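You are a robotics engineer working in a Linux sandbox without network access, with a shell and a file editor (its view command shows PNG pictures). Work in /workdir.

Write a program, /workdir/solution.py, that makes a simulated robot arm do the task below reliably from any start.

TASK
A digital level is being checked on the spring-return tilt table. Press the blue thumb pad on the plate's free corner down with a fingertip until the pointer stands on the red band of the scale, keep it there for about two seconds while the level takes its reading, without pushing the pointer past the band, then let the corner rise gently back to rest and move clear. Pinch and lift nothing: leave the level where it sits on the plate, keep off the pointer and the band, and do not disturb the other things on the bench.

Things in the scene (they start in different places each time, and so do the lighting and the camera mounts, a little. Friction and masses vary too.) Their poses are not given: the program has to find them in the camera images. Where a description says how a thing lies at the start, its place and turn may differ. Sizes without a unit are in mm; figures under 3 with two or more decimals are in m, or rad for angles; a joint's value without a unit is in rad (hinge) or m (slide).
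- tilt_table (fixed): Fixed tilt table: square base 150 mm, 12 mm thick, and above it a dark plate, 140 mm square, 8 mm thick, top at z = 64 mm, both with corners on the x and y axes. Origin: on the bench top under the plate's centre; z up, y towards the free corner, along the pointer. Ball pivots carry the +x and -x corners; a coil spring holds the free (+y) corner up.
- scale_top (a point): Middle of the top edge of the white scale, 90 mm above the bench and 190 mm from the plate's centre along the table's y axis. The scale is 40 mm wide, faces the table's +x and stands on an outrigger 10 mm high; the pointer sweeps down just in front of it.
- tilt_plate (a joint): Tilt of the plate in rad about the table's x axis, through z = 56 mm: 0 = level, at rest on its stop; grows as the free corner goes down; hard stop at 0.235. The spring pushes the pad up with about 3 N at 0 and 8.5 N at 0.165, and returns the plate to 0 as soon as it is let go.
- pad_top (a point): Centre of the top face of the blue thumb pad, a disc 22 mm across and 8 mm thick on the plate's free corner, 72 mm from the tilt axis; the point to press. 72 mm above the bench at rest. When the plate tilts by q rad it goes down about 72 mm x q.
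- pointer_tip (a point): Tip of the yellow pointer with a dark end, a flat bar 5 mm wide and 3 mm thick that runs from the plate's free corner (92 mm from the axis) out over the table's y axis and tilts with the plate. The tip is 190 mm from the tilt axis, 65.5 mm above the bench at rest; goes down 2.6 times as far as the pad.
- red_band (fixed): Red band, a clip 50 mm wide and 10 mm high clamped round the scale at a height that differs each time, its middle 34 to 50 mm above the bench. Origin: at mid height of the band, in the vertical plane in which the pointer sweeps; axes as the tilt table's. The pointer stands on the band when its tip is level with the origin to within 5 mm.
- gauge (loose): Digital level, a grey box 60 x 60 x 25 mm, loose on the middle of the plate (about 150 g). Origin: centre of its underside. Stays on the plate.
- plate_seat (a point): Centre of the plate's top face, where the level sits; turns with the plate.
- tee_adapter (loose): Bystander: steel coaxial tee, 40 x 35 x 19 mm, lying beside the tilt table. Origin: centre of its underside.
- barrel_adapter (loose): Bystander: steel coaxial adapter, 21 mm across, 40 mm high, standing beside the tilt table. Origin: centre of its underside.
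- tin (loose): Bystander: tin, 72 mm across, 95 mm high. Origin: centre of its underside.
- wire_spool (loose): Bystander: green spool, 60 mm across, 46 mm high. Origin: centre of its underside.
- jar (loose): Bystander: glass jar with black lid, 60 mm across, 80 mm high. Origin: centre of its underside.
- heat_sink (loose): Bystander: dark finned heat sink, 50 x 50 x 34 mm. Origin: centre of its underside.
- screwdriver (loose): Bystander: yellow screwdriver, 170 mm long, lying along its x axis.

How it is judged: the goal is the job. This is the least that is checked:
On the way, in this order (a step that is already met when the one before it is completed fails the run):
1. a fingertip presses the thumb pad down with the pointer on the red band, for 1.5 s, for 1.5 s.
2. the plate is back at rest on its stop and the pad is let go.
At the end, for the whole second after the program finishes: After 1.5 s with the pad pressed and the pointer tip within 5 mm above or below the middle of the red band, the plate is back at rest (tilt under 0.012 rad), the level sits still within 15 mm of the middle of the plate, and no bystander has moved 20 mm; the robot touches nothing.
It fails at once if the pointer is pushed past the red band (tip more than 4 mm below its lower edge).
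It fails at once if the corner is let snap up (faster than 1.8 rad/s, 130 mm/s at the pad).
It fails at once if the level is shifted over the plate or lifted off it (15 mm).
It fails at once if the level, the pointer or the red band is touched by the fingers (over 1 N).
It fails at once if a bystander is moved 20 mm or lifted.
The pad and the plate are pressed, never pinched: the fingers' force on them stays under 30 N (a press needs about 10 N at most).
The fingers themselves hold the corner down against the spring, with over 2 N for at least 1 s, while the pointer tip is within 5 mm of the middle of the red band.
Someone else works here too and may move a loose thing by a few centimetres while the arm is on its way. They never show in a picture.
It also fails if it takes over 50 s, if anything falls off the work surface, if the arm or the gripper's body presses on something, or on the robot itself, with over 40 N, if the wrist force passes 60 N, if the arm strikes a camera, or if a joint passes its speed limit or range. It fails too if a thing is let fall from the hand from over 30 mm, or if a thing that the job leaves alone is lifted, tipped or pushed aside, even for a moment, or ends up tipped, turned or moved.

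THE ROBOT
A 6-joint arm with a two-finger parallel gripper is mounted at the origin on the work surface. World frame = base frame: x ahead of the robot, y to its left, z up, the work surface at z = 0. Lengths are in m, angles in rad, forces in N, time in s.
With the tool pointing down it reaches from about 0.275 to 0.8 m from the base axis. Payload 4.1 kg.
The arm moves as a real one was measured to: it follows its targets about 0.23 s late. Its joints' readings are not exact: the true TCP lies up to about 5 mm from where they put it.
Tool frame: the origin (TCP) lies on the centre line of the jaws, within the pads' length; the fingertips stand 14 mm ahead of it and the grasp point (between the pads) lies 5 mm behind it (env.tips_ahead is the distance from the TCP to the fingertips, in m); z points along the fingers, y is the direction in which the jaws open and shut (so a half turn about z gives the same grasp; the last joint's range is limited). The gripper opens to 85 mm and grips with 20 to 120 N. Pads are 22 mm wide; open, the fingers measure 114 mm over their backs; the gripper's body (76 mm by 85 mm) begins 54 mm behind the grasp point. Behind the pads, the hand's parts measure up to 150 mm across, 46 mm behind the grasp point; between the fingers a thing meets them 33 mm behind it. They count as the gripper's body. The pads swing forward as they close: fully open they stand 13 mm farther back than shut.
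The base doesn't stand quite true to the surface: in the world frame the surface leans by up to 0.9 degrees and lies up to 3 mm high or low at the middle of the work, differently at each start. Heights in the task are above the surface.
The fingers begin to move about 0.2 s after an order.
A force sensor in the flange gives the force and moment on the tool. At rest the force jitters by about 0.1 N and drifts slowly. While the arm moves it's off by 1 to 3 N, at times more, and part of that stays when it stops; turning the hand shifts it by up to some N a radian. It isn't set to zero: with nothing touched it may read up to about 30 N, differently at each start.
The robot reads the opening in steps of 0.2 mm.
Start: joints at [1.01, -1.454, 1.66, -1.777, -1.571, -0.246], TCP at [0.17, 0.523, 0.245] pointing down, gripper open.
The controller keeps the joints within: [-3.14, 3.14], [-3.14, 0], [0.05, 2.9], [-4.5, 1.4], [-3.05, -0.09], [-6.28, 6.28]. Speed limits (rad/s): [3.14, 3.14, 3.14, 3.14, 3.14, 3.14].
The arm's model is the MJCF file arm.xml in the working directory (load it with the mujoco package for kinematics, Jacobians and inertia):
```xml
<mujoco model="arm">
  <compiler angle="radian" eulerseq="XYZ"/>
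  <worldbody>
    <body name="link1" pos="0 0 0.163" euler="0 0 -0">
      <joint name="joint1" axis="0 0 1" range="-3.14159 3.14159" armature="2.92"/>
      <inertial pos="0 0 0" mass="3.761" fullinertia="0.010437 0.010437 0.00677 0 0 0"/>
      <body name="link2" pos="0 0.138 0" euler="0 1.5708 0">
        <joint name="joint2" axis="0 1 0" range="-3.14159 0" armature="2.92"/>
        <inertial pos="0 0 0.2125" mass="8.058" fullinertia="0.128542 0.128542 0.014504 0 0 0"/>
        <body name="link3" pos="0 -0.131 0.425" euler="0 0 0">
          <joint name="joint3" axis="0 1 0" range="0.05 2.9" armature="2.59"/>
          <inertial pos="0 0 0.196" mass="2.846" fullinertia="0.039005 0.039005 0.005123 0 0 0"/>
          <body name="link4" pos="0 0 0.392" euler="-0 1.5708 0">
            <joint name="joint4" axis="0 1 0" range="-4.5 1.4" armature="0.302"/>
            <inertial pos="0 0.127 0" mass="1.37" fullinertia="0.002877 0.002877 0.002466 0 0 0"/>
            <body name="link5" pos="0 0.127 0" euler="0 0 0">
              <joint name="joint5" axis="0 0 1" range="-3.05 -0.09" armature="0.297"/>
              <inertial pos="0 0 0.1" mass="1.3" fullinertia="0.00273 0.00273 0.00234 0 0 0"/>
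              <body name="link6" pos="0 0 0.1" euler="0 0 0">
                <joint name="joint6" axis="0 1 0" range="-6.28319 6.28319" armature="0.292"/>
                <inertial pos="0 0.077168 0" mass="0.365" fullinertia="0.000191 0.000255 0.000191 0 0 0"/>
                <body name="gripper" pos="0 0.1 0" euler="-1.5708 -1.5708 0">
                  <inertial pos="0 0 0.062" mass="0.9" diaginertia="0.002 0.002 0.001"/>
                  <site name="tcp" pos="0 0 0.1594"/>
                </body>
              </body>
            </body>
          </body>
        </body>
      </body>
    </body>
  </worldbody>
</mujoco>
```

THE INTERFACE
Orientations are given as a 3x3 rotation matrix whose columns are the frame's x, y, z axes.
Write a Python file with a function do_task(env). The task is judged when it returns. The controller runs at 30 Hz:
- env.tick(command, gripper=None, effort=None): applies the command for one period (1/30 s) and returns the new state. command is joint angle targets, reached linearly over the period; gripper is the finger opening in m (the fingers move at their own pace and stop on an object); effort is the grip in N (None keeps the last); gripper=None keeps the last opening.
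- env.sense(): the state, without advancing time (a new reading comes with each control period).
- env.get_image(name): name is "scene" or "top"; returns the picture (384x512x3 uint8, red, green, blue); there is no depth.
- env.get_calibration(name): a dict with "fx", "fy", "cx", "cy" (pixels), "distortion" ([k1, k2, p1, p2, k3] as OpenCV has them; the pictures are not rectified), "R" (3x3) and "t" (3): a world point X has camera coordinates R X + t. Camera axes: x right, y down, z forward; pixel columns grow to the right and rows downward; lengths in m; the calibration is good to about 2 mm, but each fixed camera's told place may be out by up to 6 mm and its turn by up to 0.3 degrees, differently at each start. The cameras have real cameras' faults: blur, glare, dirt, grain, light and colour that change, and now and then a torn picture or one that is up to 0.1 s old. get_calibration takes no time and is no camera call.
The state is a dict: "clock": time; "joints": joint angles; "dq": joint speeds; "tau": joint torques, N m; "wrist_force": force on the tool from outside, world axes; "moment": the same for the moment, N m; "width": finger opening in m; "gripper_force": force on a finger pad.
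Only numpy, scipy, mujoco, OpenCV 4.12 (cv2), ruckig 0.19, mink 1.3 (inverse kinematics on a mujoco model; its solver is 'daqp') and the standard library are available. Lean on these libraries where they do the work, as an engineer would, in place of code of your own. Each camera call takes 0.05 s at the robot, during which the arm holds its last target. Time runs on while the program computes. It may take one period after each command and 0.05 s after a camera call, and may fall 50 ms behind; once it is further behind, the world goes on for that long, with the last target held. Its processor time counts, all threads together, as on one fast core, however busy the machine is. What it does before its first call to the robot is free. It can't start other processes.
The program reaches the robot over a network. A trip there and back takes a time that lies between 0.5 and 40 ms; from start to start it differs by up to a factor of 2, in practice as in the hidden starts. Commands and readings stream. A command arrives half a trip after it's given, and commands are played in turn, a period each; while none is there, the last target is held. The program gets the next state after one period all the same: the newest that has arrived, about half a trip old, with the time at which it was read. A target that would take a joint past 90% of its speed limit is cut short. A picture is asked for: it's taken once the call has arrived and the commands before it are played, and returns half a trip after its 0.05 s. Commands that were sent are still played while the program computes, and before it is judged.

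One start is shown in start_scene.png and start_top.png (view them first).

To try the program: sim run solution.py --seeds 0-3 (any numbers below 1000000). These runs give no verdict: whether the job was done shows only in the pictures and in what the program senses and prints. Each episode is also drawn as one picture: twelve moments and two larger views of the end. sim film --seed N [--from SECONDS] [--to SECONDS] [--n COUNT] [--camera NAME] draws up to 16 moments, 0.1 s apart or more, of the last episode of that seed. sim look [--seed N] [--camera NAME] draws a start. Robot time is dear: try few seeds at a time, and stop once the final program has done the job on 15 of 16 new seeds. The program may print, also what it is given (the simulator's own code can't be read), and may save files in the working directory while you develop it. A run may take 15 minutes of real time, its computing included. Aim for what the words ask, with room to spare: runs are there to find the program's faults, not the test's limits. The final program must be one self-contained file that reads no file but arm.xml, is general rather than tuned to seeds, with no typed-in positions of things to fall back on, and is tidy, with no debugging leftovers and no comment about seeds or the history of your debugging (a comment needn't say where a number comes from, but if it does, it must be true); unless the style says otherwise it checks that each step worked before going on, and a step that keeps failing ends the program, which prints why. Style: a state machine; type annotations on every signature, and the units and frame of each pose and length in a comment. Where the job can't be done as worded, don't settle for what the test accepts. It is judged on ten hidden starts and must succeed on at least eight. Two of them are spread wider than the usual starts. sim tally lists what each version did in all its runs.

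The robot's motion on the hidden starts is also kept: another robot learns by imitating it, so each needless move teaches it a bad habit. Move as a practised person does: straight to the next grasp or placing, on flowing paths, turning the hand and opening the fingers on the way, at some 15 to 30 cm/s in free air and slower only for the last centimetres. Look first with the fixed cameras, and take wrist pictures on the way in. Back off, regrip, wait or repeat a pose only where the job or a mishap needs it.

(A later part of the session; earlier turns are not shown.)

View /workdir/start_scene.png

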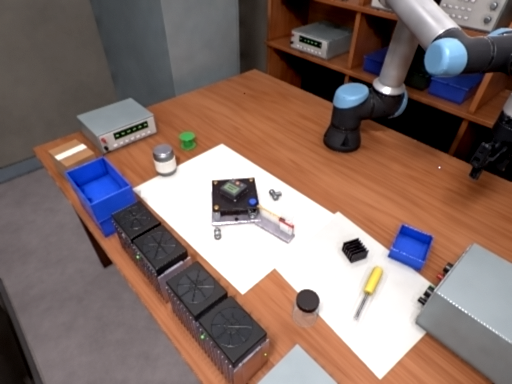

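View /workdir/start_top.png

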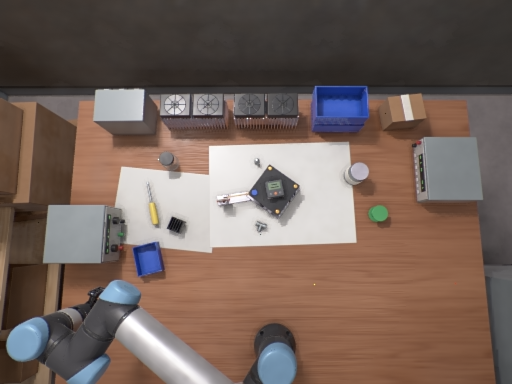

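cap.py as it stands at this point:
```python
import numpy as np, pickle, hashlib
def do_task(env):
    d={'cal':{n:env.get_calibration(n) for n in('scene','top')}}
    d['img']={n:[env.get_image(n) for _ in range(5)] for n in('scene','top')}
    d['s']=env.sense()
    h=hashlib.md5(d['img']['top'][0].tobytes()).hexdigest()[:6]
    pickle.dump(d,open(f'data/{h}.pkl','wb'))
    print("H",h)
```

```bash
cd /workdir; cat > solution.py <<'E'
"""Press the tilt table's thumb pad until the pointer stands on the red band, hold, and let it rise.

A drawn model of the table is fitted to the pictures to find the pad and the band's height. The
shut fingertips find the pad's top by force and press by the depth that the lever asks for; the
scene camera then checks the plate's tilt.

Units: m, rad, s, N; picture coordinates in pixels.
World frame: the robot's base. Table frame: origin on the bench under the plate's centre, y along
the pointer, z up. Tool frame: z along the fingers, y along the jaws' travel.
"""
from __future__ import annotations

from enum import Enum, auto
from typing import Any, Callable, NamedTuple, Sequence

import cv2
import mujoco
import numpy as np
from ruckig import InputParameter, Ruckig, Trajectory
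from scipy.spatial.transform import Rotation, Slerp

Array = np.ndarray
Params = dict[str, float]

# The tilt table (m, table frame, plate at rest).
AXIS_Z = 0.056
PLATE_Z = 0.064
PLATE_REACH = 0.099  # centre to corner
KNOB_REACH = 0.082  # centre to the three brass knobs
KNOB_SIDES = ((0, -1), (-1, 0), (1, 0))
PAD_Y, PAD_Z, PAD_RADIUS = 0.072, 0.072, 0.011
TIP_Y, TIP_Z = 0.190, 0.0655
SCALE_X = -0.0078
BAND_LOW, BAND_HIGH = 0.034, 0.050

# Motion.
PERIOD = 1 / 30  # s
PRESS_Y = 0.070  # m, table frame: middle of the fingertips, which also cover the pad's inner rim
STANDOFF = 0.013  # m above the pad as seen: the slow descent starts here
OVERREACH = 0.012  # m below the pad as seen: the search for it ends here
CLEARANCE = 0.09  # m above the pad: where the fingertips end
TRAVEL_SPEED, TOUCH_SPEED, RISE_SPEED = 0.28, 0.010, 0.015  # m/s
MAX_ACCELERATION, MAX_JERK = 0.5, 2.5  # m/s^2, m/s^3
TOUCH_FORCE, FORCE_LIMIT = 2.0, 20.0  # N
SETTLE_TIME, HOLD_TIME = 0.35, 2.1  # s
POINTER_TOLERANCE = 0.002  # m, between the heights of the pointer's tip and the band's middle
MAX_TRIES = 3


class StepFailed(Exception):
    """A step did not work; the message says why."""


# ---------------------------------------------------------------- geometry

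def drop(y: float, z: float, tilt: float) -> float:
    """How far (m) the plate's point (y, z) (m, table frame) goes down at a tilt (rad)."""
    return float(y * np.sin(tilt) + (z - AXIS_Z) * (1 - np.cos(tilt)))


def tilt_for(height: float) -> float:
    """Tilt (rad) that brings the pointer's tip to a height (m, table frame)."""
    reach = np.hypot(TIP_Y, TIP_Z - AXIS_Z)
    return float(np.arctan2(TIP_Z - AXIS_Z, TIP_Y) + np.arcsin((AXIS_Z - height) / reach))


def press_depth(tilt: float) -> float:
    """Fingertip travel (m) for a tilt (rad); a flat fingertip bears on the pad's inner rim."""
    return drop(PAD_Y - PAD_RADIUS, PAD_Z, tilt)


def project(calibration: dict[str, Any], points: Array) -> Array:
    """Pixels (..., 2) of points (..., 3) (m, world frame)."""
    seen = points @ calibration["R"].T + calibration["t"]
    x, y = seen[..., 0] / seen[..., 2], seen[..., 1] / seen[..., 2]
    k1, k2, p1, p2, k3 = calibration["distortion"]
    r2 = x * x + y * y
    radial = 1 + r2 * (k1 + r2 * (k2 + r2 * k3))
    u = x * radial + 2 * p1 * x * y + p2 * (r2 + 2 * x * x)
    v = y * radial + 2 * p2 * x * y + p1 * (r2 + 2 * y * y)
    return np.stack([calibration["fx"] * u + calibration["cx"],
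                     calibration["fy"] * v + calibration["cy"]], -1)


class Prism(NamedTuple):
    """An upright convex part of the table's model."""

    name: str
    corners: Array  # (2n, 3): lower ring, then upper ring, anticlockwise (m, table frame)
    tilts: bool
    coloured: bool


def ring(x: float, y: float, radius: float, sides: int = 12) -> Array:
    """Outline of a regular polygon with a corner towards +x (m, table frame)."""
    angles = np.arange(sides) * 2 * np.pi / sides
    return np.stack([x + radius * np.cos(angles), y + radius * np.sin(angles)], 1)


def strip(x: float, width: float, y0: float, y1: float) -> Array:
    """Outline of a rectangle that runs along y (m, table frame)."""
    x0, x1 = x - width / 2, x + width / 2
    return np.array([[x1, y0], [x1, y1], [x0, y1], [x0, y0]])


def extrude(outline: Array, z0: float, z1: float) -> Array:
    """Corners of the solid that fills an outline between two heights (m, table frame)."""
    return np.vstack([np.c_[outline, np.full(len(outline), z)] for z in (z0, z1)])


def prism(name: str, outline: Array, z0: float, z1: float,
          tilts: bool = False, coloured: bool = False) -> Prism:
    """A part (m, table frame), shrunk by what OpenCV's polygon fill adds at each edge."""
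    inset = 0.00027
    before = outline - np.roll(outline, 1, 0)
    before /= np.linalg.norm(before, axis=1, keepdims=True)
    after = np.roll(before, -1, 0)
    outline = outline + inset * (after - before) / np.linalg.det([before[0], after[0]])
    return Prism(name, extrude(outline, z0 + inset, z1 - inset), tilts, coloured)


# In drawing order, far to near, for a camera above the table and on its +x side.
PARTS = (
    prism("underbody", ring(0, 0, 0.106, 4), 0, 0.012),
    prism("outrigger", strip(0, 0.036, 0.092, 0.218), 0, 0.010),
    *(prism("bolt", ring(x, 0.0447, 0.0063), 0.012, 0.013) for x in (-0.0447, 0.0447)),
    *(prism("underbody", ring(x * KNOB_REACH, y * KNOB_REACH, 0.008), 0.012, AXIS_Z)
      for x, y in KNOB_SIDES),
    prism("underbody", ring(0, PAD_Y, 0.010), 0.012, 0.050),
    prism("plate", ring(0, 0, PLATE_REACH, 4), AXIS_Z, PLATE_Z, tilts=True),
    *(prism("knob", ring(x * KNOB_REACH, y * KNOB_REACH, 0.0069), PLATE_Z, 0.068, True, True)
      for x, y in KNOB_SIDES),
    prism("pad", ring(0, PAD_Y, 0.01125), PLATE_Z, PAD_Z, tilts=True, coloured=True),
    prism("scale foot", strip(SCALE_X, 0.0038, 0.170, 0.210), 0.010, 0.037),
    prism("band", strip(SCALE_X, 0.0059, 0.165, 0.215), 0.037, 0.047, coloured=True),
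    prism("scale head", strip(SCALE_X, 0.0038, 0.170, 0.210), 0.047, 0.090),
    prism("pointer", strip(0, 0.005, 0.092, 0.172), PLATE_Z, 0.067, tilts=True, coloured=True),
    prism("pointer", strip(0, 0.005, 0.172, TIP_Y), PLATE_Z, 0.067, tilts=True),
)
MODEL_BAND_Z = 0.042  # m, table frame: the band's middle in PARTS
MOVES_WITH_BAND = {"scale foot": slice(4, 8), "band": slice(0, 8), "scale head": slice(0, 4)}
LABELS_PER_PART = 5  # its top and up to four sides; label 0 is the background

# Volumes that the fit leaves out (m, table frame): the level, and the hand while it presses.
LEVEL_VOLUME = extrude(strip(0, 0.076, -0.038, 0.038), PLATE_Z, 0.092)
HAND_VOLUMES = (extrude(strip(0, 0.045, 0.048, 0.094), 0.055, 0.11),
                extrude(strip(0, 0.14, 0.042, 0.100), 0.11, 0.16),
                extrude(ring(0, PRESS_Y, 0.06), 0.16, 0.4))


# ---------------------------------------------------------------- vision

class TableFinder:
    """Rough search for the table in pictures warped onto the plate's plane."""

    CELL = 0.004  # m per cell of the plan view
    HALF = 34  # cells from the template's centre to its edge

    def __init__(self) -> None:
        x, y = np.meshgrid(np.arange(0.15, 0.95, self.CELL), np.arange(-0.55, 0.5, self.CELL),
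                           indexing="ij")
        self.grid = np.stack([x, y, np.full_like(x, 0.068)], -1)  # m, world frame

    @staticmethod
    def _features(picture: Array) -> Array:
        """Local contrast in brightness and in blueness."""
        red, green, blue = cv2.split(picture)
        both = cv2.merge([(red + green + blue) / 3, 2 * blue - red - green])
        return cv2.GaussianBlur(both, (0, 0), 0.8) - cv2.GaussianBlur(both, (0, 0), 4)

    def _template(self, yaw: float) -> Array:
        """Plan view of the plate at a yaw (rad, world frame)."""
        margin = 8
        span = np.arange(-self.HALF - margin, self.HALF + margin + 1) * self.CELL
        ahead, left = np.meshgrid(span, span, indexing="ij")
        x, y = ahead * np.cos(yaw) + left * np.sin(yaw), left * np.cos(yaw) - ahead * np.sin(yaw)
        plan = np.full((*x.shape, 3), 170, np.float32)
        plan[abs(x) + abs(y) < PLATE_REACH] = 50
        plan[np.hypot(x, y) < 0.022] = 100
        plan[np.hypot(x, y - PAD_Y) < 0.012] = (50, 80, 200)
        for i, j in KNOB_SIDES:
            plan[np.hypot(x - i * KNOB_REACH, y - j * KNOB_REACH) < 0.008] = (210, 170, 80)
        plan[(abs(x) < 0.004) & (y > 0.092)] = (220, 200, 100)
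        return self._features(plan)[margin:-margin, margin:-margin]

    def _match(self, plans: Sequence[Array], yaw: float) -> tuple[float, float, tuple[int, int]]:
        """Best score at a yaw (rad, world frame), that yaw, and the cell of the plate's centre."""
        template = self._template(yaw)
        scores = [cv2.matchTemplate(plan, template, cv2.TM_CCORR_NORMED) for plan in plans]
        # The dilation allows for the cameras' disagreement.
        total = sum(cv2.dilate(score, np.ones((3, 3))) + 0.2 * score for score in scores)
        _, best, _, (column, row) = cv2.minMaxLoc(total)
        return best, yaw, (row + self.HALF, column + self.HALF)

    def find(self, views: Sequence[tuple[Array, dict[str, Any]]]) -> Params:
        """The table's x, y (m) and yaw (rad) in the world frame, from (picture, calibration)s."""
        plans = [self._features(cv2.remap(picture, project(cal, self.grid).astype(np.float32), None,
                                          cv2.INTER_LINEAR, borderMode=cv2.BORDER_REPLICATE))
                 for picture, cal in views]
        best = max(self._match(plans, yaw) for yaw in np.radians(np.arange(-180, 180, 10)))
        score, yaw, cell = max(best, *(self._match(plans, best[1] + turn)
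                                       for turn in np.radians([-5, -2.5, 2.5, 5])))
        if score < 0.55:
            raise StepFailed(f"the tilt table is not in sight (best match {score:.2f})")
        return {"x": self.grid[cell][0], "y": self.grid[cell][1], "yaw": yaw}


class TableFit:
    """Sub-pixel fit of the drawn table to one picture, with each face's colour left free.

    Parameters: x, y, z (m) and yaw, roll, pitch (rad): the table's pose in the world frame as this
    camera has it; band: the band's height (m, table frame); tilt (rad); blur, smear: the spread of
    brightness and of colour (pixels).
    """

    FINE = 5  # samples along a pixel's side
    GAMMA = 2.0  # brightness is compared in about linear light, where edges blur evenly
    TO_YCC = np.float32([[0.299, 0.587, 0.114], [0.5, -0.419, -0.081], [-0.169, -0.331, 0.5]])
    NOISE_SHARE = np.float32([1, 0.12, 0.12])  # of each channel, against that of brightness
    OUTLIER = np.float32([2, 4, 4])  # Cauchy scale of each channel, in standard deviations
    CORRELATION = 6.0  # neighbouring residuals that count as one
    STEPS = {"x": 0.001, "y": 0.001, "z": 0.001, "yaw": 0.007, "roll": 0.008, "pitch": 0.012,
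             "band": 0.0012, "tilt": 0.008, "blur": 0.08, "smear": 0.1}
    PRIORS = {"z": (0.0, 0.004), "roll": (0.0, 0.007), "pitch": (0.0, 0.007),
              "band": (MODEL_BAND_Z, 0.010), "tilt": (0.0, 1.0),
              "blur": (0.6, 0.3), "smear": (1.5, 0.4)}  # mean, standard deviation

    def __init__(self, picture: Array, calibration: dict[str, Any], guess: Params,
                 hidden: Sequence[Array] = ()) -> None:
        self.calibration = calibration
        self.eye = -calibration["R"].T @ calibration["t"]  # m, world frame
        self.priors = {**self.PRIORS, "x": (guess["x"], 0.02), "y": (guess["y"], 0.02),
                       "yaw": (guess["yaw"], 0.2)}
        self.params = {name: mean for name, (mean, _) in self.PRIORS.items()} | guess
        self.spread: Params = {}  # standard deviations from the last refinement
        outline = self._pixels(self.params, np.vstack([part.corners for part in PARTS]))
        self.corner = np.maximum(outline.min(0).astype(int) - 8, 0)
        end = np.maximum(outline.max(0).astype(int) + 9, 0)
        crop = picture[self.corner[1]:end[1], self.corner[0]:end[0]]
        self.shape = crop.shape[:2]
        if min(self.shape) < 30:
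            raise StepFailed("the tilt table lies outside a picture")
        self.pixel_of_sample = np.kron(np.arange(crop[..., 0].size).reshape(self.shape),
                                       np.ones((self.FINE, self.FINE), int))
        self.visible = np.ones(self.shape, np.uint8)
        for volume in (LEVEL_VOLUME, *hidden):
            pixels = np.rint(self._pixels(self.params, volume) - self.corner).astype(np.int32)
            cv2.fillConvexPoly(self.visible, cv2.convexHull(pixels), 0)
        self.clipped = crop.max(2) > 252
        self.white = crop @ self.TO_YCC[0] > 249
        self.observed = self._channels(crop)
        self.target = self.observed.copy()
        self.noise = np.float32([15, 4, 4])
        self.weights = np.ones_like(self.observed) / self.noise ** 2
        self.mask = self._mask(self._labels(self.params))

    def to_world(self, points: Array, params: Params | None = None) -> Array:
        """Points (m) from the table frame to the world frame."""
        params = params or self.params
        return points @ self._axes(params).T + [params["x"], params["y"], params["z"]]

    def refine(self, names: Sequence[str], rounds: int) -> None:
        """Robust Gauss-Newton steps on the named parameters."""
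        means, deviations = np.array([self.priors[name] for name in names]).T
        for _ in range(rounds):
            labels = self._labels(self.params)
            self.mask = self._mask(labels)
            palette, bases, _ = self._paint(labels)
            drawn = self._draw(self.params, palette, labels)
            residual = self._detail(self.target - drawn)
            self._reweigh(labels, drawn, residual)
            slopes = np.array([self._slope(name, palette) for name in names], float)
            hessian = np.diag(deviations ** -2.0)
            gradient = hessian @ (means - [self.params[name] for name in names])
            for channel, basis in enumerate(bases):
                weights = self.weights[self.mask, channel]
                weighted = slopes[..., channel] * weights
                coupling = weighted @ basis
                normal = (basis.T * weights) @ basis
                normal += np.eye(len(normal)) * (0.05 if channel else 0.001)
                # Most of what repainting the faces could explain is taken out of the curvature.
                repainted = 0.8 * coupling @ np.linalg.solve(normal, coupling.T)
                hessian += (weighted @ slopes[..., channel].T - repainted) / self.CORRELATION
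                gradient += weighted @ residual[self.mask, channel] / self.CORRELATION
            covariance = np.linalg.inv(hessian)
            # Reweighted steps fall short, so they are stretched.
            for name, change in zip(names, 1.3 * covariance @ gradient):
                self.params[name] += change
            for name in ("blur", "smear"):
                self.params[name] = float(np.clip(self.params[name], 0.35, 3))
            self.spread = dict(zip(names, np.sqrt(np.diag(covariance))))

    def scan(self, name: str, values: Array) -> None:
        """Set a parameter to whichever of the values explains the picture best."""
        costs = [self._cost(self.params | {name: value}) for value in values]
        self.params[name] = float(values[np.argmin(costs)])

    def _channels(self, crop: Array) -> Array:
        """Brightness, redness and blueness, the last two freed of the light's colour cast."""
        channels = crop @ self.TO_YCC.T
        luma = channels[..., :1].copy()
        design = np.c_[luma.ravel(), np.ones(luma.size)]
        chroma = channels[..., 1:].reshape(-1, 2)
        cast = np.zeros_like(chroma)
        for scale in (10, 2, 2, 2, 2):
            miss = np.linalg.norm(chroma - cast, axis=1, keepdims=True) / scale
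            weights = ~self.clipped.reshape(-1, 1) / np.sqrt(1 + miss ** 2)
            cast = design @ np.linalg.lstsq(design * weights, chroma * weights, rcond=None)[0]
        channels[..., 1:] -= cast.reshape(*self.shape, 2)
        channels[luma[..., 0] > 252, 1:] = 0
        channels[..., :1] = 255 * (luma / 255) ** self.GAMMA
        return channels

    @staticmethod
    def _axes(params: Params) -> Array:
        """The table's axes in the world frame."""
        return (cv2.Rodrigues(np.array([0.0, 0.0, params["yaw"]]))[0]
                @ cv2.Rodrigues(np.array([params["roll"], params["pitch"], 0.0]))[0])

    def _pixels(self, params: Params, points: Array) -> Array:
        """Pixels of points (m, table frame)."""
        return project(self.calibration, self.to_world(points, params))

    def _labels(self, params: Params) -> Array:
        """Finely sampled picture of which face is seen where."""
        eye = (self.eye - self.to_world(np.zeros(3), params)) @ self._axes(params)  # m, table frame
        hinge = np.array([0, 0, AXIS_Z])
        tilt = cv2.Rodrigues(np.array([-params["tilt"], 0.0, 0.0]))[0]
        placed = []
        for part in PARTS:
            corners = (part.corners - hinge) @ tilt.T + hinge if part.tilts else part.corners.copy()
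            if part.name in MOVES_WITH_BAND:
                corners[MOVES_WITH_BAND[part.name], 2] += params["band"] - MODEL_BAND_Z
            placed.append(corners)
        samples = (self._pixels(params, np.vstack(placed)) - self.corner + 0.5) * self.FINE - 0.5
        polygons = np.split(np.rint(samples * 16).astype(np.int32),
                            np.cumsum([len(corners) for corners in placed]))
        order = list(range(len(PARTS)))
        if eye[0] < SCALE_X:
            scale = [index for index in order if PARTS[index].name in MOVES_WITH_BAND]
            order = [index for index in order if index not in scale] + scale
        labels = np.zeros(self.pixel_of_sample.shape, np.uint8)
        for index in order:
            corners, polygon, top = placed[index], polygons[index], 1 + LABELS_PER_PART * index
            if len(corners) > 8:
                cv2.fillConvexPoly(labels, cv2.convexHull(polygon), top + 1, shift=4)
            else:
                for i, j in ((0, 1), (1, 2), (2, 3), (3, 0)):
                    edge, sight = corners[j] - corners[i], eye - corners[i]
                    if edge[1] * sight[0] > edge[0] * sight[1]:
                        side = polygon[[i, j, j + 4, i + 4]]
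                        cv2.fillConvexPoly(labels, side, top + 1 + i, shift=4)
            cv2.fillConvexPoly(labels, polygon[len(polygon) // 2:], top, shift=4)
        return labels

    def _parts(self, labels: Array) -> Array:
        """Index into PARTS at each pixel's centre; -1 for the background."""
        middle = slice(self.FINE // 2, None, self.FINE)
        return (labels[middle, middle].astype(int) - 1) // LABELS_PER_PART

    def _mask(self, labels: Array) -> Array:
        """The visible pixels on or beside the table."""
        near = cv2.dilate((self._parts(labels) >= 0).astype(np.uint8), np.ones((7, 7)))
        return (near & self.visible) > 0

    @staticmethod
    def _detail(picture: Array) -> Array:
        """The picture with its slow shading mostly removed."""
        return picture - 0.85 * cv2.GaussianBlur(picture, (13, 13), 2)

    def _paint(self, labels: Array) -> tuple[Array, list[Array], float]:
        """Best colour of each label, the faces' pictures by channel, and the colours' penalty."""
        used = np.flatnonzero(np.bincount(labels.ravel()))
        count = len(used)
        compact = np.zeros(256, np.uint8)
        compact[used] = np.arange(count)
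        cover = np.bincount((self.pixel_of_sample * count + cv2.LUT(labels, compact)).ravel(),
                            minlength=self.mask.size * count)
        cover = cover.reshape(*self.shape, count).astype(np.float32) / self.FINE ** 2
        sharp, soft = (self._detail(cv2.GaussianBlur(cover, (11, 11), self.params[name]))[self.mask]
                       for name in ("blur", "smear"))
        # A part's faces are alike, and all grey parts share one hue.
        parts = (used - 1) // LABELS_PER_PART
        hues = np.array([part if part >= 0 and PARTS[part].coloured else -1 for part in parts])
        hue_prior = (hues, np.where(hues < 0, 1.0, 8.0))
        bases, palette, penalty = [sharp, soft, soft], np.zeros((3, 256), np.float32), 0.0
        for channel, (groups, deviation) in enumerate(((parts, 30.0), hue_prior, hue_prior)):
            same = groups[:, None] == groups
            prior = (np.eye(count) - same / same.sum(1)) / deviation ** 2 + 1e-6 * np.eye(count)
            weighted = bases[channel].T * self.weights[self.mask, channel]
            target = self._detail(self.target[..., channel])[self.mask]
            colours = np.linalg.solve(weighted @ bases[channel] + prior, weighted @ target)
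            palette[channel, used] = colours
            penalty += colours @ prior @ colours
        return palette, bases, penalty

    def _draw(self, params: Params, palette: Array, labels: Array) -> Array:
        """The picture that the model predicts."""
        planes = [cv2.resize(cv2.LUT(labels, colours), self.shape[::-1],
                             interpolation=cv2.INTER_AREA) for colours in palette]
        return cv2.merge([cv2.GaussianBlur(plane, (11, 11), params[name])
                          for plane, name in zip(planes, ("blur", "smear", "smear"))])

    def _slope(self, name: str, palette: Array) -> Array:
        """Derivative of the predicted picture by one parameter."""
        step = self.STEPS[name]
        sides = [self.params | {name: self.params[name] + change} for change in (step, -step)]
        more, less = (self._draw(params, palette, self._labels(params)) for params in sides)
        return self._detail(more - less)[self.mask] / (2 * step)

    def _cost(self, params: Params) -> float:
        """Robust misfit between the picture and the model."""
        labels = self._labels(params)
        palette, _, penalty = self._paint(labels)
        residual = self._detail(self.target - self._draw(params, palette, labels))[self.mask]
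        misfit = self.OUTLIER ** 2 * np.log1p((residual / self.noise / self.OUTLIER) ** 2)
        return penalty + float(misfit.sum())

    def _reweigh(self, labels: Array, drawn: Array, residual: Array) -> None:
        """Discount outliers, the shadows under the plate and overexposed pixels."""
        self.noise = max(1.5 * np.median(abs(residual[self.mask, 0])), 1.5) * self.NOISE_SHARE
        self.weights = 1 / (self.noise ** 2 + (residual / self.OUTLIER) ** 2)
        underbody = [index for index, part in enumerate(PARTS) if part.name == "underbody"]
        shaded = np.isin(self._parts(labels), underbody).astype(np.uint8)
        self.weights[cv2.dilate(shaded, np.ones((3, 3))) > 0] *= 0.15
        self.weights[self.clipped, 1:] *= 0.2
        self.target[self.white, 0] = np.clip(drawn[self.white, 0],
                                             self.observed[self.white, 0], 400)


def take_picture(env: Any, camera: str, count: int) -> Array:
    """Mean of several frames without each pixel's extremes, against grain and torn frames."""
    frames = np.array([env.get_image(camera) for _ in range(count)])
    return (frames.sum(0, dtype=np.float32) - frames.max(0) - frames.min(0)) / (count - 2)


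def triangulate(fits: Sequence[TableFit], point: Array) -> Array:
    """Where a point (m, table frame) lies (m, world frame), from the sight lines and its height."""
    sight_error, height_error = 0.004, 0.0025  # m
    information = np.diag([0, 0, height_error ** -2])
    evidence = information @ point
    for fit in fits:
        seen = fit.to_world(point)
        sight = (seen - fit.eye) / np.linalg.norm(seen - fit.eye)
        across = (np.eye(3) - np.outer(sight, sight)) / sight_error ** 2
        information += across
        evidence += across @ seen
    return np.linalg.solve(information, evidence)


# ---------------------------------------------------------------- motion

def profile(distance: float, speed: float, start_speed: float = 0.0,
            end_speed: float = 0.0) -> Array:
    """Jerk-limited progress (m) over a signed distance (m), period by period; speeds in m/s."""
    request, trajectory = InputParameter(1), Trajectory(1)
    request.current_position, request.current_velocity = [0.0], [start_speed]
    request.target_position, request.target_velocity = [distance], [end_speed]
    request.max_velocity = [speed]
    request.max_acceleration, request.max_jerk = [MAX_ACCELERATION], [MAX_JERK]
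    Ruckig(1).calculate(request, trajectory)
    times = np.linspace(0, trajectory.duration, int(trajectory.duration / PERIOD) + 2)[1:]
    return np.array([trajectory.at_time(time)[0][0] for time in times])


class Arm:
    """Streams fingertip poses to the robot, jaws shut, and keeps what it senses."""

    def __init__(self, env: Any) -> None:
        self.env = env
        self.model = mujoco.MjModel.from_xml_path("arm.xml")
        self.model.site("tcp").pos[2] += env.tips_ahead  # the site now marks the fingertips
        self.data = mujoco.MjData(self.model)
        self.command = np.array(env.sense()["joints"], float)  # rad
        self.position, self.axes = self._forward(self.command)  # as commanded; m, world frame
        self.heights: list[float] = []  # of the fingertips, as read; m, world frame
        self.forces: list[float] = []  # upward, with the sensor's offset; N

    def _forward(self, joints: Array) -> tuple[Array, Array]:
        """Fingertip position (m) and tool axes in the world frame at joint angles (rad)."""
        self.data.qpos[:] = joints
        mujoco.mj_kinematics(self.model, self.data)
        site = self.data.site("tcp")
        return site.xpos.copy(), site.xmat.reshape(3, 3).copy()

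    def _inverse(self, position: Array, axes: Array) -> Array:
        """Joint angles (rad), near the last command, for a fingertip pose (m, world frame)."""
        joints, jacobian = self.command.copy(), np.zeros((6, 6))
        low, high = self.model.jnt_range.T
        for _ in range(10):
            at, turned = self._forward(joints)
            error = np.r_[position - at, Rotation.from_matrix(axes @ turned.T).as_rotvec()]
            if np.linalg.norm(error) < 1e-6 and np.all((low < joints) & (joints < high)):
                return joints
            mujoco.mj_comPos(self.model, self.data)
            mujoco.mj_jacSite(self.model, self.data, jacobian[:3], jacobian[3:],
                              self.model.site("tcp").id)
            joints += np.linalg.lstsq(jacobian, error, rcond=1e-3)[0]
        raise StepFailed(f"the arm cannot reach {position.round(3)}")

    def step(self, position: Array, axes: Array) -> None:
        """Command a fingertip pose (m, world frame) for one period."""
        self.command = self._inverse(position, axes)
        self.position, self.axes = position, axes
        state = self.env.tick(self.command, gripper=0.0, effort=60.0)
        self.heights.append(self._forward(state["joints"])[0][2])
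        self.forces.append(state["wrist_force"][2])

    def step_to_height(self, height: float) -> None:
        """Command a fingertip height (m, world frame) for one period."""
        self.step(np.r_[self.position[:2], height], self.axes)

    def heights_to(self, height: float, speed: float, start_speed: float = 0.0,
                   end_speed: float = 0.0) -> Array:
        """Heights (m, world frame) of a vertical move, period by period; speeds in m/s."""
        start = self.position[2]
        return start + profile(height - start, speed, start_speed, end_speed)

    def swoop(self, goal: Array, axes: Array, end_speed: float) -> None:
        """Curve over to a pose (m, world frame) and arrive going down at end_speed (m/s)."""
        above = np.r_[goal[:2], max(self.position[2], goal[2] + 0.12)]
        u = np.linspace(0, 1, 400)[:, None]
        curve = (1 - u) ** 3 * self.position + 3 * u * (1 - u) * above + u ** 3 * goal
        lengths = np.r_[0, np.cumsum(np.linalg.norm(np.diff(curve, axis=0), axis=1))]
        turn = Slerp([0, 1], Rotation.from_matrix([self.axes, axes]))
        for length in profile(lengths[-1], TRAVEL_SPEED, end_speed=end_speed):
            share = min(length / (0.85 * lengths[-1]), 1.0)
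            self.step(np.array([np.interp(length, lengths, column) for column in curve.T]),
                      turn(np.sin(share * np.pi / 2) ** 2).as_matrix())


# ---------------------------------------------------------------- the task

class State(Enum):
    LOOK = auto()
    APPROACH = auto()
    TOUCH = auto()
    PRESS = auto()
    CHECK = auto()
    HOLD = auto()
    RELEASE = auto()
    CONFIRM = auto()
    DONE = auto()


class Task:
    """The state machine: each step checks its result and returns the next state."""

    def __init__(self, env: Any) -> None:
        self.env = env
        self.finder = TableFinder()
        self.arm = Arm(env)
        self.tries = {state: 0 for state in State}
        self.table: Params = {}  # at rest, as the scene camera has it (see TableFit)
        self.spot = np.zeros(3)  # where to press; m, world frame
        self.goal_tilt = 0.0  # rad
        self.touch_height = 0.0  # of the fingertips on the pad at rest, as read; m, world frame
        self.free_force = 0.0  # the reading just before the touch; N
        self.held_since = 0.0  # s

    def run(self) -> None:
        steps: dict[State, Callable[[], State]] = {
            State.LOOK: self.look, State.APPROACH: self.approach, State.TOUCH: self.touch,
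            State.PRESS: self.press, State.CHECK: self.check, State.HOLD: self.hold,
            State.RELEASE: self.release, State.CONFIRM: self.confirm}
        state = State.LOOK
        while state is not State.DONE:
            self.tries[state] += 1
            try:
                state = steps[state]()
            except StepFailed as failure:
                if state is State.LOOK and self.tries[state] < MAX_TRIES:
                    continue
                print(f"Giving up in {state.name}: {failure}")
                if state in (State.TOUCH, State.PRESS, State.CHECK, State.HOLD):
                    self.release()
                return

    def look(self) -> State:
        """Find the table in both cameras and the band's height in the scene camera."""
        top_view, scene_view = ((take_picture(self.env, name, count), self.env.get_calibration(name))
                                for name, count in (("top", 4), ("scene", 7)))
        guess = self.finder.find([top_view, scene_view])
        top = TableFit(*top_view, guess)
        top.refine(("x", "y", "yaw"), 4)
        top.refine(("x", "y", "yaw", "blur", "smear"), 5)
        scene = TableFit(*scene_view, guess | {"yaw": top.params["yaw"]})
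        scene.priors["yaw"] = (top.params["yaw"], np.hypot(0.005, top.spread["yaw"]))
        scene.refine(("x", "y", "yaw"), 6)
        for _ in range(2):
            scene.scan("band", np.linspace(BAND_LOW, BAND_HIGH, 7))
            scene.refine(("x", "y", "z", "yaw", "roll", "pitch", "band", "blur", "smear"), 4)

        spot = np.array([0, PRESS_Y, PAD_Z])  # m, table frame
        gap = np.linalg.norm(top.to_world(spot) - scene.to_world(spot))
        if gap > 0.04:
            raise StepFailed(f"the cameras place the pad {gap * 1e3:.0f} mm apart")
        band = float(np.clip(scene.params["band"], BAND_LOW + 0.001, BAND_HIGH - 0.001))
        if abs(band - scene.params["band"]) > 0.008 or scene.spread["band"] > 0.005:
            raise StepFailed("the red band's height cannot be made out")
        self.table, self.goal_tilt = scene.params, tilt_for(band)
        self.spot = triangulate([top, scene], spot)
        self.touch_height = self.spot[2]
        print(f"Pad at {self.spot.round(4)} m, band {band * 1e3:.1f} mm above the bench")
        return State.APPROACH

    def approach(self) -> State:
        """Fly to just above the pad, knuckles across the pointer and so clear of the level."""
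        across = np.array([np.cos(self.table["yaw"]), np.sin(self.table["yaw"]), 0.0])
        if across @ self.arm.axes[:, 1] < 0:
            across = -across
        down = np.array([0.0, 0.0, -1.0])
        axes = np.column_stack([np.cross(across, down), across, down])  # world frame
        self.arm.swoop(self.spot - STANDOFF * down, axes, TOUCH_SPEED)
        if self.env.sense()["width"] > 0.005:
            raise StepFailed("the fingers did not shut")
        return State.TOUCH

    def touch(self) -> State:
        """Sink until the spring's preload shows as a step in the force."""
        arm = self.arm
        while arm.position[2] > self.spot[2] - OVERREACH:
            arm.step_to_height(arm.position[2] - TOUCH_SPEED * PERIOD)
            self.free_force = float(np.median(arm.forces[-12:-6]))
            loads = np.array(arm.forces[-7:]) - self.free_force
            if arm.heights[-1] < self.spot[2] + STANDOFF and loads[-2:].min() > TOUCH_FORCE:
                first = int(np.argmax(loads > TOUCH_FORCE / 2)) - len(loads)
                self.touch_height = arm.heights[first]
                return State.PRESS
        raise StepFailed("the fingertips did not meet the pad")

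    def press(self) -> State:
        """Carry on down to the depth that should put the pointer on the band."""
        self._press_to(self.touch_height - press_depth(self.goal_tilt), -TOUCH_SPEED)
        return State.CHECK

    def check(self) -> State:
        """See where the pointer stands, and trim the depth if it is off the band's middle."""
        tilt = self._see_tilt(self.goal_tilt, HAND_VOLUMES)
        above = drop(TIP_Y, TIP_Z, self.goal_tilt) - drop(TIP_Y, TIP_Z, tilt)  # m
        print(f"Pointer seen {above * 1e3:+.1f} mm from the band's middle, {self._load():.1f} N")
        return State.HOLD

    def hold(self) -> State:
        """Keep still while the level takes its reading."""
        while self.env.sense()["clock"] < self.held_since + HOLD_TIME:
            self.arm.step(self.arm.position, self.arm.axes)
            self._require_pressed()
        return State.RELEASE

    def release(self) -> State:
        """Let the corner rise slowly to its stop, then speed away upwards."""
        arm = self.arm
        for height in arm.heights_to(self.touch_height + 0.003, RISE_SPEED, end_speed=RISE_SPEED):
            arm.step_to_height(height)
        for height in arm.heights_to(self.touch_height + CLEARANCE, TRAVEL_SPEED, RISE_SPEED):
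            arm.step_to_height(height)
        return State.CONFIRM

    def confirm(self) -> State:
        """See that the plate is back at rest."""
        tilt = self._see_tilt(0.0, HAND_VOLUMES)
        if abs(tilt) > 0.03:
            raise StepFailed(f"the plate still seems tilted by {tilt:.3f} rad")
        print(f"Done: the plate is back at rest (tilt seen {tilt:+.3f} rad)")
        return State.DONE

    def _load(self) -> float:
        """Upward force of the pad on the fingertips (N)."""
        return float(np.median(self.arm.forces[-3:])) - self.free_force

    def _require_pressed(self) -> None:
        if not TOUCH_FORCE / 2 < self._load() < FORCE_LIMIT:
            raise StepFailed(f"the fingertips feel {self._load():.1f} N, which is not the spring")

    def _press_to(self, height: float, start_speed: float = 0.0) -> None:
        """Move the pressing fingertips to a height (m, world frame) and let the arm catch up."""
        settling = np.full(round(SETTLE_TIME / PERIOD), height)
        for target in np.r_[self.arm.heights_to(height, TOUCH_SPEED, start_speed), settling]:
            self.arm.step_to_height(target)
            self._require_pressed()
        self.held_since = self.env.sense()["clock"]

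    def _see_tilt(self, expected: float, hidden: Sequence[Array]) -> float:
        """The plate's tilt (rad) in new scene pictures, sought around an expected one (rad)."""
        fit = TableFit(take_picture(self.env, "scene", 5), self.env.get_calibration("scene"),
                       self.table | {"tilt": expected}, hidden)
        fit.refine(("blur",), 2)
        fit.scan("tilt", expected + np.linspace(-0.06, 0.06, 9))
        fit.refine(("tilt",), 4)
        return fit.params["tilt"]


def do_task(env: Any) -> None:
    cv2.setNumThreads(1)
    Task(env).run()
E
cat > rec_tail.py <<'E'

import pickle as _p, hashlib as _h
class _Rec:
    def __init__(s,e):s.e=e;s.tips_ahead=e.tips_ahead;s.ticks=[];s.imgs=[]
    def tick(s,c,**k):r=s.e.tick(c,**k);s.ticks.append((np.array(c),r));return r
    def sense(s):return s.e.sense()
    def get_calibration(s,n):return s.e.get_calibration(n)
    def get_image(s,n):i=s.e.get_image(n);s.imgs.append((n,len(s.ticks),i));return i
def do_task(env):
    cv2.setNumThreads(1);r=_Rec(env);t=Task(r)
    try:t.run()
    finally:
        h=_h.md5(r.imgs[0][2].tobytes()).hexdigest()[:6];print('H',h)
        _p.dump(dict(ticks=r.ticks,imgs=r.imgs,cal={n:env.get_calibration(n) for n in('scene','top')},z=t.arm.heights,f=t.arm.forces,**{k:getattr(t,k) for k in('table','spot','goal_tilt','touch_height','free_force')}),open(f'data/{h}.pkl','wb'))
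E
cat > rr.sh <<'E'
cat solution.py rec_tail.py $3 > dev.py; sim run dev.py --seeds $1 > log.txt; cat log.txt; awk -v p=${2:-r} '/^seed/{s=$2; sub(":","",s)} /^    H /{print "mv data/"$2".pkl data/"p s".pkl"}' log.txt | sh
E
sh rr.sh 0-1
```

```text
seed 0: ran (12.12 s, 0.99 s of it while the program computed)
  peaks (forces smoothed over 0.04 s; joint_speed as a share of its limit): {'wrist_N': 12.06, 'joint_speed': 0.21}
  printed:
    Pad at [0.4961 0.0453 0.0739] m, band 44.2 mm above the bench
    Pointer seen +5.1 mm from the band's middle, 8.1 N
    Done: the plate is back at rest (tilt seen -0.005 rad)
    H 6dffe0
seed 1: ran (12.25 s, 0.99 s of it while the program computed)
  peaks (forces smoothed over 0.04 s; joint_speed as a share of its limit): {'wrist_N': 11.62, 'joint_speed': 0.35}
  printed:
    Pad at [ 0.5825 -0.0016  0.0712] m, band 47.7 mm above the bench
    Pointer seen +2.8 mm from the band's middle, 6.9 N
    Done: the plate is back at rest (tilt seen -0.002 rad)
    H 11e4cd
seed 0 drawn, picture: /workdir/pics/film_35_0.png
seed 1 drawn, picture: /workdir/pics/film_35_1.png
2 run
```

View /workdir/pics/film_35_1.png

```bash
cd /workdir; cat > tr.py <<'E'
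import pickle,numpy as np,sys,mujoco,cv2
import solution as S
m=mujoco.MjModel.from_xml_path('arm.xml');m.site('tcp').pos[2]+=.014;D=mujoco.MjData(m)
def fk(q):D.qpos[:]=q;mujoco.mj_kinematics(m,D);return D.site('tcp').xpos.copy()
for s in sys.argv[1:]:
    d=pickle.load(open(f'data/{s}.pkl','rb'));z0=d['touch_height'];print(s,'touch',z0,'depth',S.press_depth(d['goal_tilt']))
    k=np.argmax(np.array(d['z'])<=z0);r0=d['ticks'][k-6][1]
    for i,(c,r) in enumerate(d['ticks']):
        if i>k-50 and (abs(i-k)<8 or i%5==0):print(i-k,'%.2f'%r['clock'],'cmd %.2f z %.2f'%((fk(c)[2]-z0)*1e3,(d['z'][i]-z0)*1e3),((fk(r['joints'])-d['spot'])[:2]*1e3).round(1),(r['wrist_force']-r0['wrist_force']).round(1),(r['moment']-r0['moment']).round(3),r['width'])
E
python tr.py r0 r1
```

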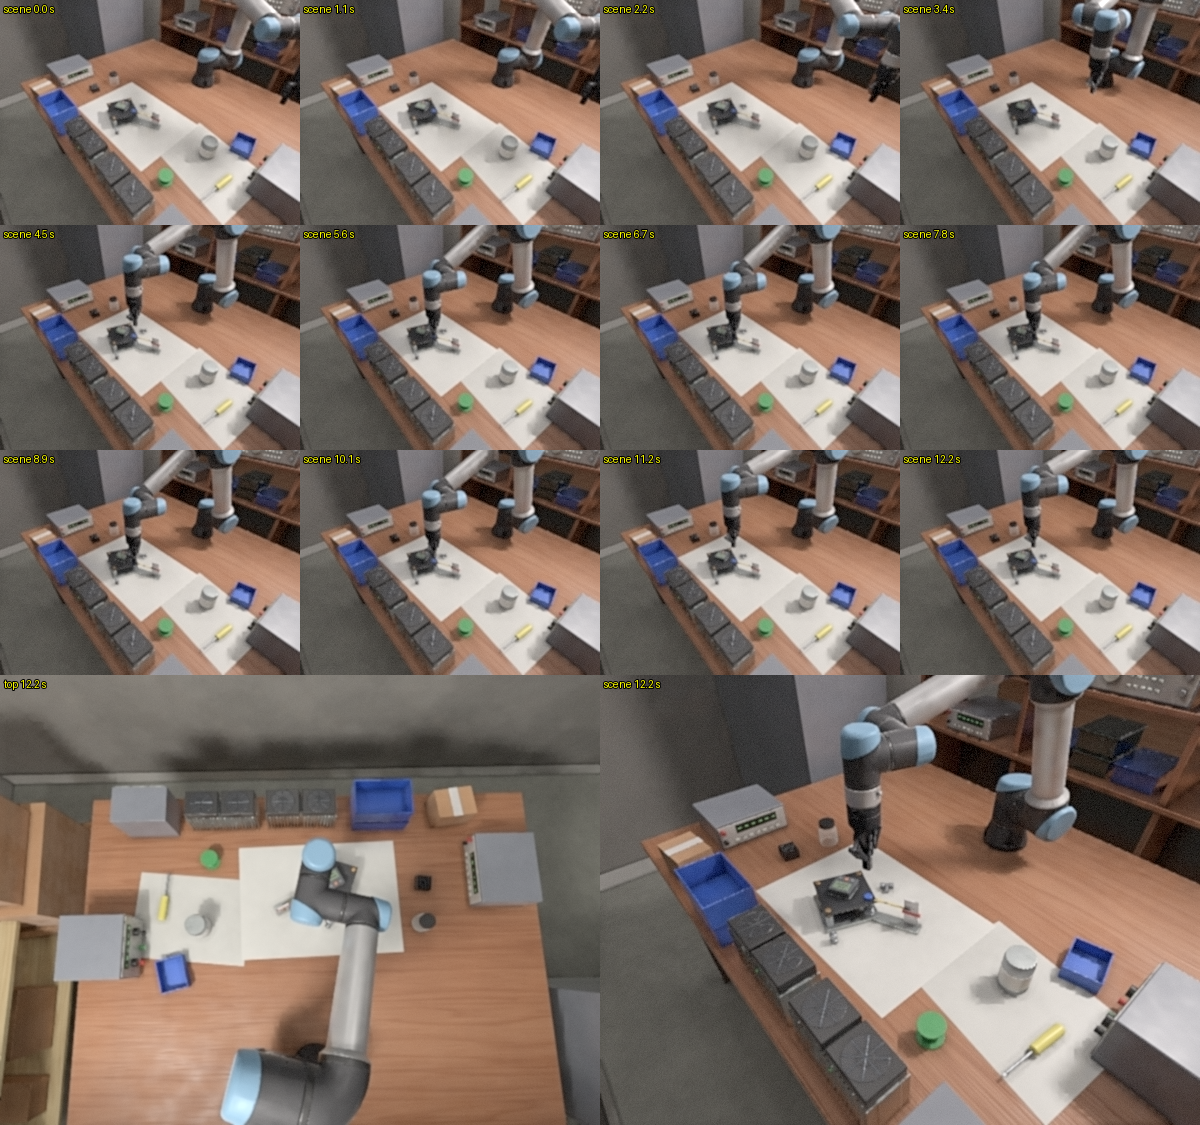

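```text
r0 touch 0.07745700502658459 depth 0.006926839321362849
-48 4.08 cmd 42.35 z 89.12 [-7.5 13.3] [ 0.9 -0.8  0.4] [-0.086 -0.064  0.003] 0.0
-43 4.24 cmd 19.87 z 54.95 [-1.6  3.7] [ 0.5 -0.7  0.1] [-0.041 -0.036  0.004] 0.0
-38 4.41 cmd 10.84 z 29.55 [-0.2  0.9] [-0.1  0.7 -0.8] [-0.003 -0.009 -0.002] 0.0
-33 4.58 cmd 8.76 z 16.04 [-0.   0.2] [ 0.2  0.3 -0.9] [ 0.007 -0.011  0.008] 0.0
-28 4.74 cmd 7.09 z 10.61 [-0.  0.] [ 0.   0.  -0.2] [-0.    -0.002  0.006] 0.0
-23 4.91 cmd 5.43 z 7.97 [-0.  0.] [ 0.4  0.1 -0.5] [-0.001  0.002  0.004] 0.0
-18 5.08 cmd 3.76 z 6.07 [0. 0.] [ 0.2 -0.2 -0.3] [0.001 0.003 0.006] 0.0
-13 5.24 cmd 2.09 z 4.35 [0. 0.] [-0.1 -0.1  0.1] [0.005 0.008 0.014] 0.0
-8 5.41 cmd 0.43 z 2.67 [0. 0.] [ 0.1  0.4 -0.2] [ 0.009 -0.002  0.004] 0.0
-7 5.44 cmd 0.09 z 2.33 [0. 0.] [-0.2 -0.1  0.2] [-0.007 -0.006  0.005] 0.0
-6 5.47 cmd -0.24 z 2.00 [ 0. -0.] [0. 0. 0.] [0. 0. 0.] 0.0
-5 5.51 cmd -0.57 z 1.66 [0. 0.] [ 0.1 -0.1 -0.1] [-0.003 -0.004  0.007] 0.0
-4 5.54 cmd -0.91 z 1.33 [0. 0.] [ 0.3 -0.3 -0.4] [-0.008 -0.004  0.009] 0.0
-3 5.58 cmd -1.24 z 1.00 [ 0. -0.] [ 0.3  0.1 -0.5] [ 0.002 -0.004  0.007] 0.0
-2 5.61 cmd -1.57 z 0.66 [ 0. -0.] [0.2 0.3 0. ] [ 0.009 -0.001  0.006] 0.0
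-1 5.64 cmd -1.91 z 0.33 [0. 0.] [-0.   0.1 -0.3] [-0.001 -0.002  0.008] 0.0
0 5.67 cmd -2.24 z 0.00 [0. 0.] [0.3 0.2 2.2] [0.065 0.048 0.012] 0.0
1 5.71 cmd -2.57 z -0.27 [0.1 0. ] [-0.7  0.5  3. ] [0.25  0.298 0.009] -0.0
2 5.74 cmd -2.90 z -0.55 [0.1 0.1] [-0.3  1.3  3.6] [0.364 0.237 0.007] -0.0
3 5.78 cmd -3.24 z -0.84 [0.1 0.1] [-0.7  1.9  4.3] [0.494 0.265 0.001] -0.0
4 5.81 cmd -3.57 z -1.14 [0.1 0.1] [-0.5  3.   4.1] [ 0.634  0.246 -0.009] -0.0
5 5.84 cmd -3.90 z -1.44 [0.2 0.2] [-0.1  2.8  4.5] [ 0.749  0.205 -0.012] -0.0
6 5.88 cmd -4.23 z -1.75 [0.2 0.2] [-0.2  3.3  5. ] [ 0.87   0.172 -0.013] -0.0
7 5.91 cmd -4.57 z -2.05 [0.2 0.3] [-0.2  3.9  5.1] [ 0.989  0.141 -0.007] -0.0
12 6.08 cmd -6.23 z -3.60 [0.3 0.5] [0.3 6.2 6.5] [ 1.573 -0.025 -0.028] -0.0
17 6.24 cmd -6.93 z -5.12 [0.4 0.7] [0.9 8.1 7.1] [ 2.055 -0.194 -0.029] -0.0
22 6.41 cmd -6.93 z -6.00 [0.5 0.8] [1.6 8.8 7.8] [ 2.282 -0.277 -0.027] -0.0
27 6.94 cmd -6.93 z -6.34 [0.5 0.8] [1.4 9.1 7.9] [ 2.355 -0.277 -0.038] -0.0
32 7.11 cmd -6.93 z -6.34 [0.5 0.8] [1.2 9.3 7.9] [ 2.36  -0.282 -0.037] -0.0
37 7.28 cmd -6.93 z -6.34 [0.5 0.8] [1.5 9.2 7.8] [ 2.357 -0.275 -0.029] -0.0
42 7.44 cmd -6.93 z -6.34 [0.5 0.8] [1.3 9.1 8. ] [ 2.357 -0.28  -0.031] -0.0
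47 7.61 cmd -6.93 z -6.34 [0.5 0.8] [1.5 9.2 8. ] [ 2.361 -0.278 -0.034] -0.0
52 7.78 cmd -6.93 z -6.34 [0.5 0.8] [1.5 9.2 8. ] [ 2.359 -0.276 -0.029] -0.0
57 7.94 cmd -6.93 z -6.35 [0.5 0.8] [1.5 9.3 8.1] [ 2.356 -0.276 -0.029] -0.0
62 8.11 cmd -6.93 z -6.34 [0.5 0.8] [1.7 9.1 7.9] [ 2.359 -0.284 -0.031] -0.0
67 8.28 cmd -6.93 z -6.34 [0.5 0.8] [1.7 9.3 7.8] [ 2.359 -0.28  -0.029] -0.0
72 8.44 cmd -6.93 z -6.35 [0.5 0.8] [1.3 9.3 8. ] [ 2.362 -0.282 -0.031] -0.0
77 8.61 cmd -6.93 z -6.35 [0.5 0.8] [1.4 9.1 8.1] [ 2.355 -0.285 -0.037] -0.0
82 8.78 cmd -6.15 z -6.34 [0.5 0.8] [2.  9.  7.7] [ 2.348 -0.31  -0.032] -0.0
87 8.94 cmd -3.75 z -5.68 [0.5 0.7] [1.1 7.9 7. ] [ 2.098 -0.196 -0.027] -0.0
92 9.11 cmd -1.34 z -3.95 [0.3 0.6] [-0.2  5.3  5.4] [ 1.471  0.005 -0.024] -0.0
97 9.28 cmd 1.07 z -1.83 [0.2 0.3] [-0.8  2.8  4.4] [ 0.65   0.265 -0.007] -0.0
102 9.44 cmd 3.51 z 0.35 [0. 0.] [-0.3  0.3 -0.3] [-0.001  0.008  0.006] -0.0
107 9.61 cmd 9.19 z 2.83 [-0.  0.] [ 0.4 -0.3 -0.6] [-0.002 -0.005  0.012] 0.0
112 9.78 cmd 26.39 z 8.31 [-0.1  0. ] [ 0.  -0.2 -1. ] [-0.015 -0.007  0.008] 0.0
117 9.94 cmd 52.26 z 22.36 [ 0.1 -0. ] [ 0.2  0.4 -1.5] [-0.008 -0.004  0.005] 0.0
122 10.11 cmd 75.98 z 44.47 [ 0.4 -0.1] [ 0.1  0.2 -0.4] [ 0.012 -0.     0.002] 0.0
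127 10.28 cmd 88.13 z 67.14 [ 0.5 -0.1] [-0.1 -0.7 -0.3] [-0.018 -0.02   0.008] 0.0
132 10.44 cmd 90.00 z 82.05 [ 0.3 -0.1] [ 0.   0.9 -0.2] [ 0.009 -0.007  0.007] 0.0
r1 touch 0.074731666382235 depth 0.005783435407866472
-48 4.42 cmd 41.96 z 88.50 [-8.7 12.6] [ 0.8 -1.1  0.3] [-0.097 -0.07   0.001] 0.0
-43 4.58 cmd 19.74 z 54.52 [-2.   3.5] [ 0.4 -0.4  0.3] [-0.043 -0.031 -0.002] 0.0
-38 4.75 cmd 10.83 z 29.34 [-0.4  0.8] [0.7 0.5 0.1] [-0.009 -0.014 -0.005] 0.0
-33 4.92 cmd 8.76 z 15.98 [-0.1  0.2] [ 0.   0.1 -0.8] [-0.008  0.    -0.001] 0.0
-28 5.08 cmd 7.09 z 10.57 [-0.  0.] [-0.1  0.7  0. ] [-0.005  0.002 -0.006] 0.0
-23 5.25 cmd 5.43 z 7.96 [-0.  0.] [ 0.1  0.7 -0. ] [ 0.007 -0.003 -0.012] 0.0
-18 5.42 cmd 3.76 z 6.06 [-0.  0.] [0.4 0.2 0.2] [ 0.009  0.003 -0.014] 0.0
-13 5.58 cmd 2.09 z 4.34 [ 0. -0.] [-0.1  0.3  0.4] [-0.001 -0.003 -0.015] 0.0
-8 5.75 cmd 0.43 z 2.67 [ 0. -0.] [0.1 0.5 0.2] [ 0.004 -0.001 -0.008] 0.0
-7 5.78 cmd 0.09 z 2.33 [ 0. -0.] [ 0.2 -0.   0.1] [-0.005 -0.005 -0.008] 0.0
-6 5.82 cmd -0.24 z 2.00 [ 0. -0.] [0. 0. 0.] [0. 0. 0.] 0.0
-5 5.85 cmd -0.57 z 1.67 [ 0. -0.] [-0.1  0.   0.2] [ 0.001 -0.002 -0.003] 0.0
-4 5.88 cmd -0.91 z 1.33 [ 0. -0.] [-0.2  0.2  0. ] [-0.006 -0.001 -0.001] 0.0
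-3 5.92 cmd -1.24 z 0.99 [-0. -0.] [-0.3  0.   0.1] [0.003 0.005 0.001] 0.0
-2 5.95 cmd -1.57 z 0.66 [ 0. -0.] [-0.4  0.5 -0.1] [-0.003  0.004  0.001] 0.0
-1 5.98 cmd -1.91 z 0.33 [ 0. -0.] [-0.8  0.   0.2] [-0.008  0.001 -0.002] 0.0
0 6.02 cmd -2.24 z 0.00 [ 0. -0.] [-1.1  0.8  2.6] [ 0.1    0.243 -0.003] 0.0
1 6.05 cmd -2.57 z -0.26 [0. 0.] [-2.2  1.3  3.9] [ 0.262  0.603 -0.009] 0.0
2 6.08 cmd -2.89 z -0.55 [-0.   0.1] [-2.3  1.4  4.4] [ 0.362  0.69  -0.02 ] 0.0
3 6.12 cmd -3.21 z -0.86 [-0.   0.1] [-2.9  2.1  4.3] [ 0.471  0.786 -0.018] 0.0
4 6.15 cmd -3.53 z -1.19 [-0.   0.2] [-3.4  2.5  4.6] [ 0.577  0.876 -0.022] 0.0
5 6.18 cmd -3.85 z -1.51 [-0.1  0.2] [-3.8  2.7  4.9] [ 0.674  0.971 -0.02 ] 0.0
6 6.22 cmd -4.17 z -1.84 [-0.1  0.2] [-4.2  3.4  5.2] [ 0.778  1.056 -0.022] 0.0
7 6.25 cmd -4.49 z -2.17 [-0.1  0.3] [-4.5  3.9  5.5] [ 0.872  1.139 -0.021] 0.0
12 6.42 cmd -5.77 z -3.80 [-0.2  0.5] [-5.8  5.2  6.4] [ 1.309  1.514 -0.03 ] 0.0
17 6.58 cmd -5.78 z -5.07 [-0.3  0.6] [-6.   6.2  6.9] [ 1.576  1.717 -0.049] 0.0
22 6.75 cmd -5.78 z -5.51 [-0.3  0.7] [-6.1  6.7  7.1] [ 1.655  1.797 -0.051] 0.0
27 7.28 cmd -5.78 z -5.66 [-0.3  0.7] [-6.   6.8  7.2] [ 1.689  1.818 -0.051] 0.0
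32 7.45 cmd -5.78 z -5.66 [-0.3  0.7] [-6.   6.7  7.1] [ 1.681  1.826 -0.052] 0.0
37 7.62 cmd -5.78 z -5.66 [-0.3  0.7] [-6.4  7.   7. ] [ 1.685  1.823 -0.053] 0.0
42 7.78 cmd -5.78 z -5.66 [-0.3  0.7] [-6.3  6.5  7. ] [ 1.692  1.826 -0.049] 0.0
47 7.95 cmd -5.78 z -5.66 [-0.3  0.7] [-6.2  6.7  7.1] [ 1.684  1.822 -0.053] 0.0
52 8.12 cmd -5.78 z -5.66 [-0.3  0.7] [-6.4  6.6  7.4] [ 1.689  1.82  -0.048] 0.0
57 8.28 cmd -5.78 z -5.66 [-0.3  0.7] [-6.2  6.8  7.1] [ 1.691  1.822 -0.049] 0.0
62 8.45 cmd -5.78 z -5.66 [-0.3  0.7] [-6.1  6.8  7.1] [ 1.686  1.828 -0.053] 0.0
67 8.62 cmd -5.78 z -5.66 [-0.3  0.7] [-6.3  6.6  7.3] [ 1.679  1.824 -0.051] 0.0
72 8.78 cmd -5.78 z -5.66 [-0.3  0.7] [-6.4  6.7  7.2] [ 1.688  1.818 -0.052] 0.0
77 8.95 cmd -5.66 z -5.66 [-0.3  0.7] [-6.1  6.7  7.2] [ 1.692  1.825 -0.054] 0.0
82 9.12 cmd -3.46 z -5.34 [-0.2  0.6] [-4.8  5.1  6.5] [ 1.362  1.424 -0.035] -0.0
87 9.28 cmd -0.98 z -3.79 [-0.1  0.4] [-3.7  4.2  5. ] [ 0.917  1.099 -0.038] -0.0
92 9.45 cmd 1.51 z -1.55 [-0.   0.2] [-1.8  1.   3.4] [ 0.218  0.529 -0.021] 0.0
97 9.62 cmd 4.11 z 0.76 [ 0. -0.] [ 0.2  0.6 -0.1] [ 0.001 -0.001 -0.009] 0.0
102 9.78 cmd 11.57 z 3.47 [-0.  0.] [-0.1 -0.  -0.4] [-0.009  0.003  0.001] 0.0
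107 9.95 cmd 31.20 z 10.29 [-0.1  0. ] [ 0.  -0.1 -1.5] [-0.02  -0.003 -0.009] 0.0
112 10.12 cmd 57.53 z 26.30 [ 0.1 -0. ] [ 0.2  0.1 -0.7] [-0.007 -0.002 -0.003] 0.0
117 10.28 cmd 79.49 z 49.28 [ 0.3 -0.1] [ 0.9 -0.2 -0.3] [-0.012 -0.007 -0.009] 0.0
122 10.45 cmd 89.04 z 70.97 [ 0.4 -0.1] [0.5 0.6 0.8] [-0.007 -0.004 -0.018] 0.0
```

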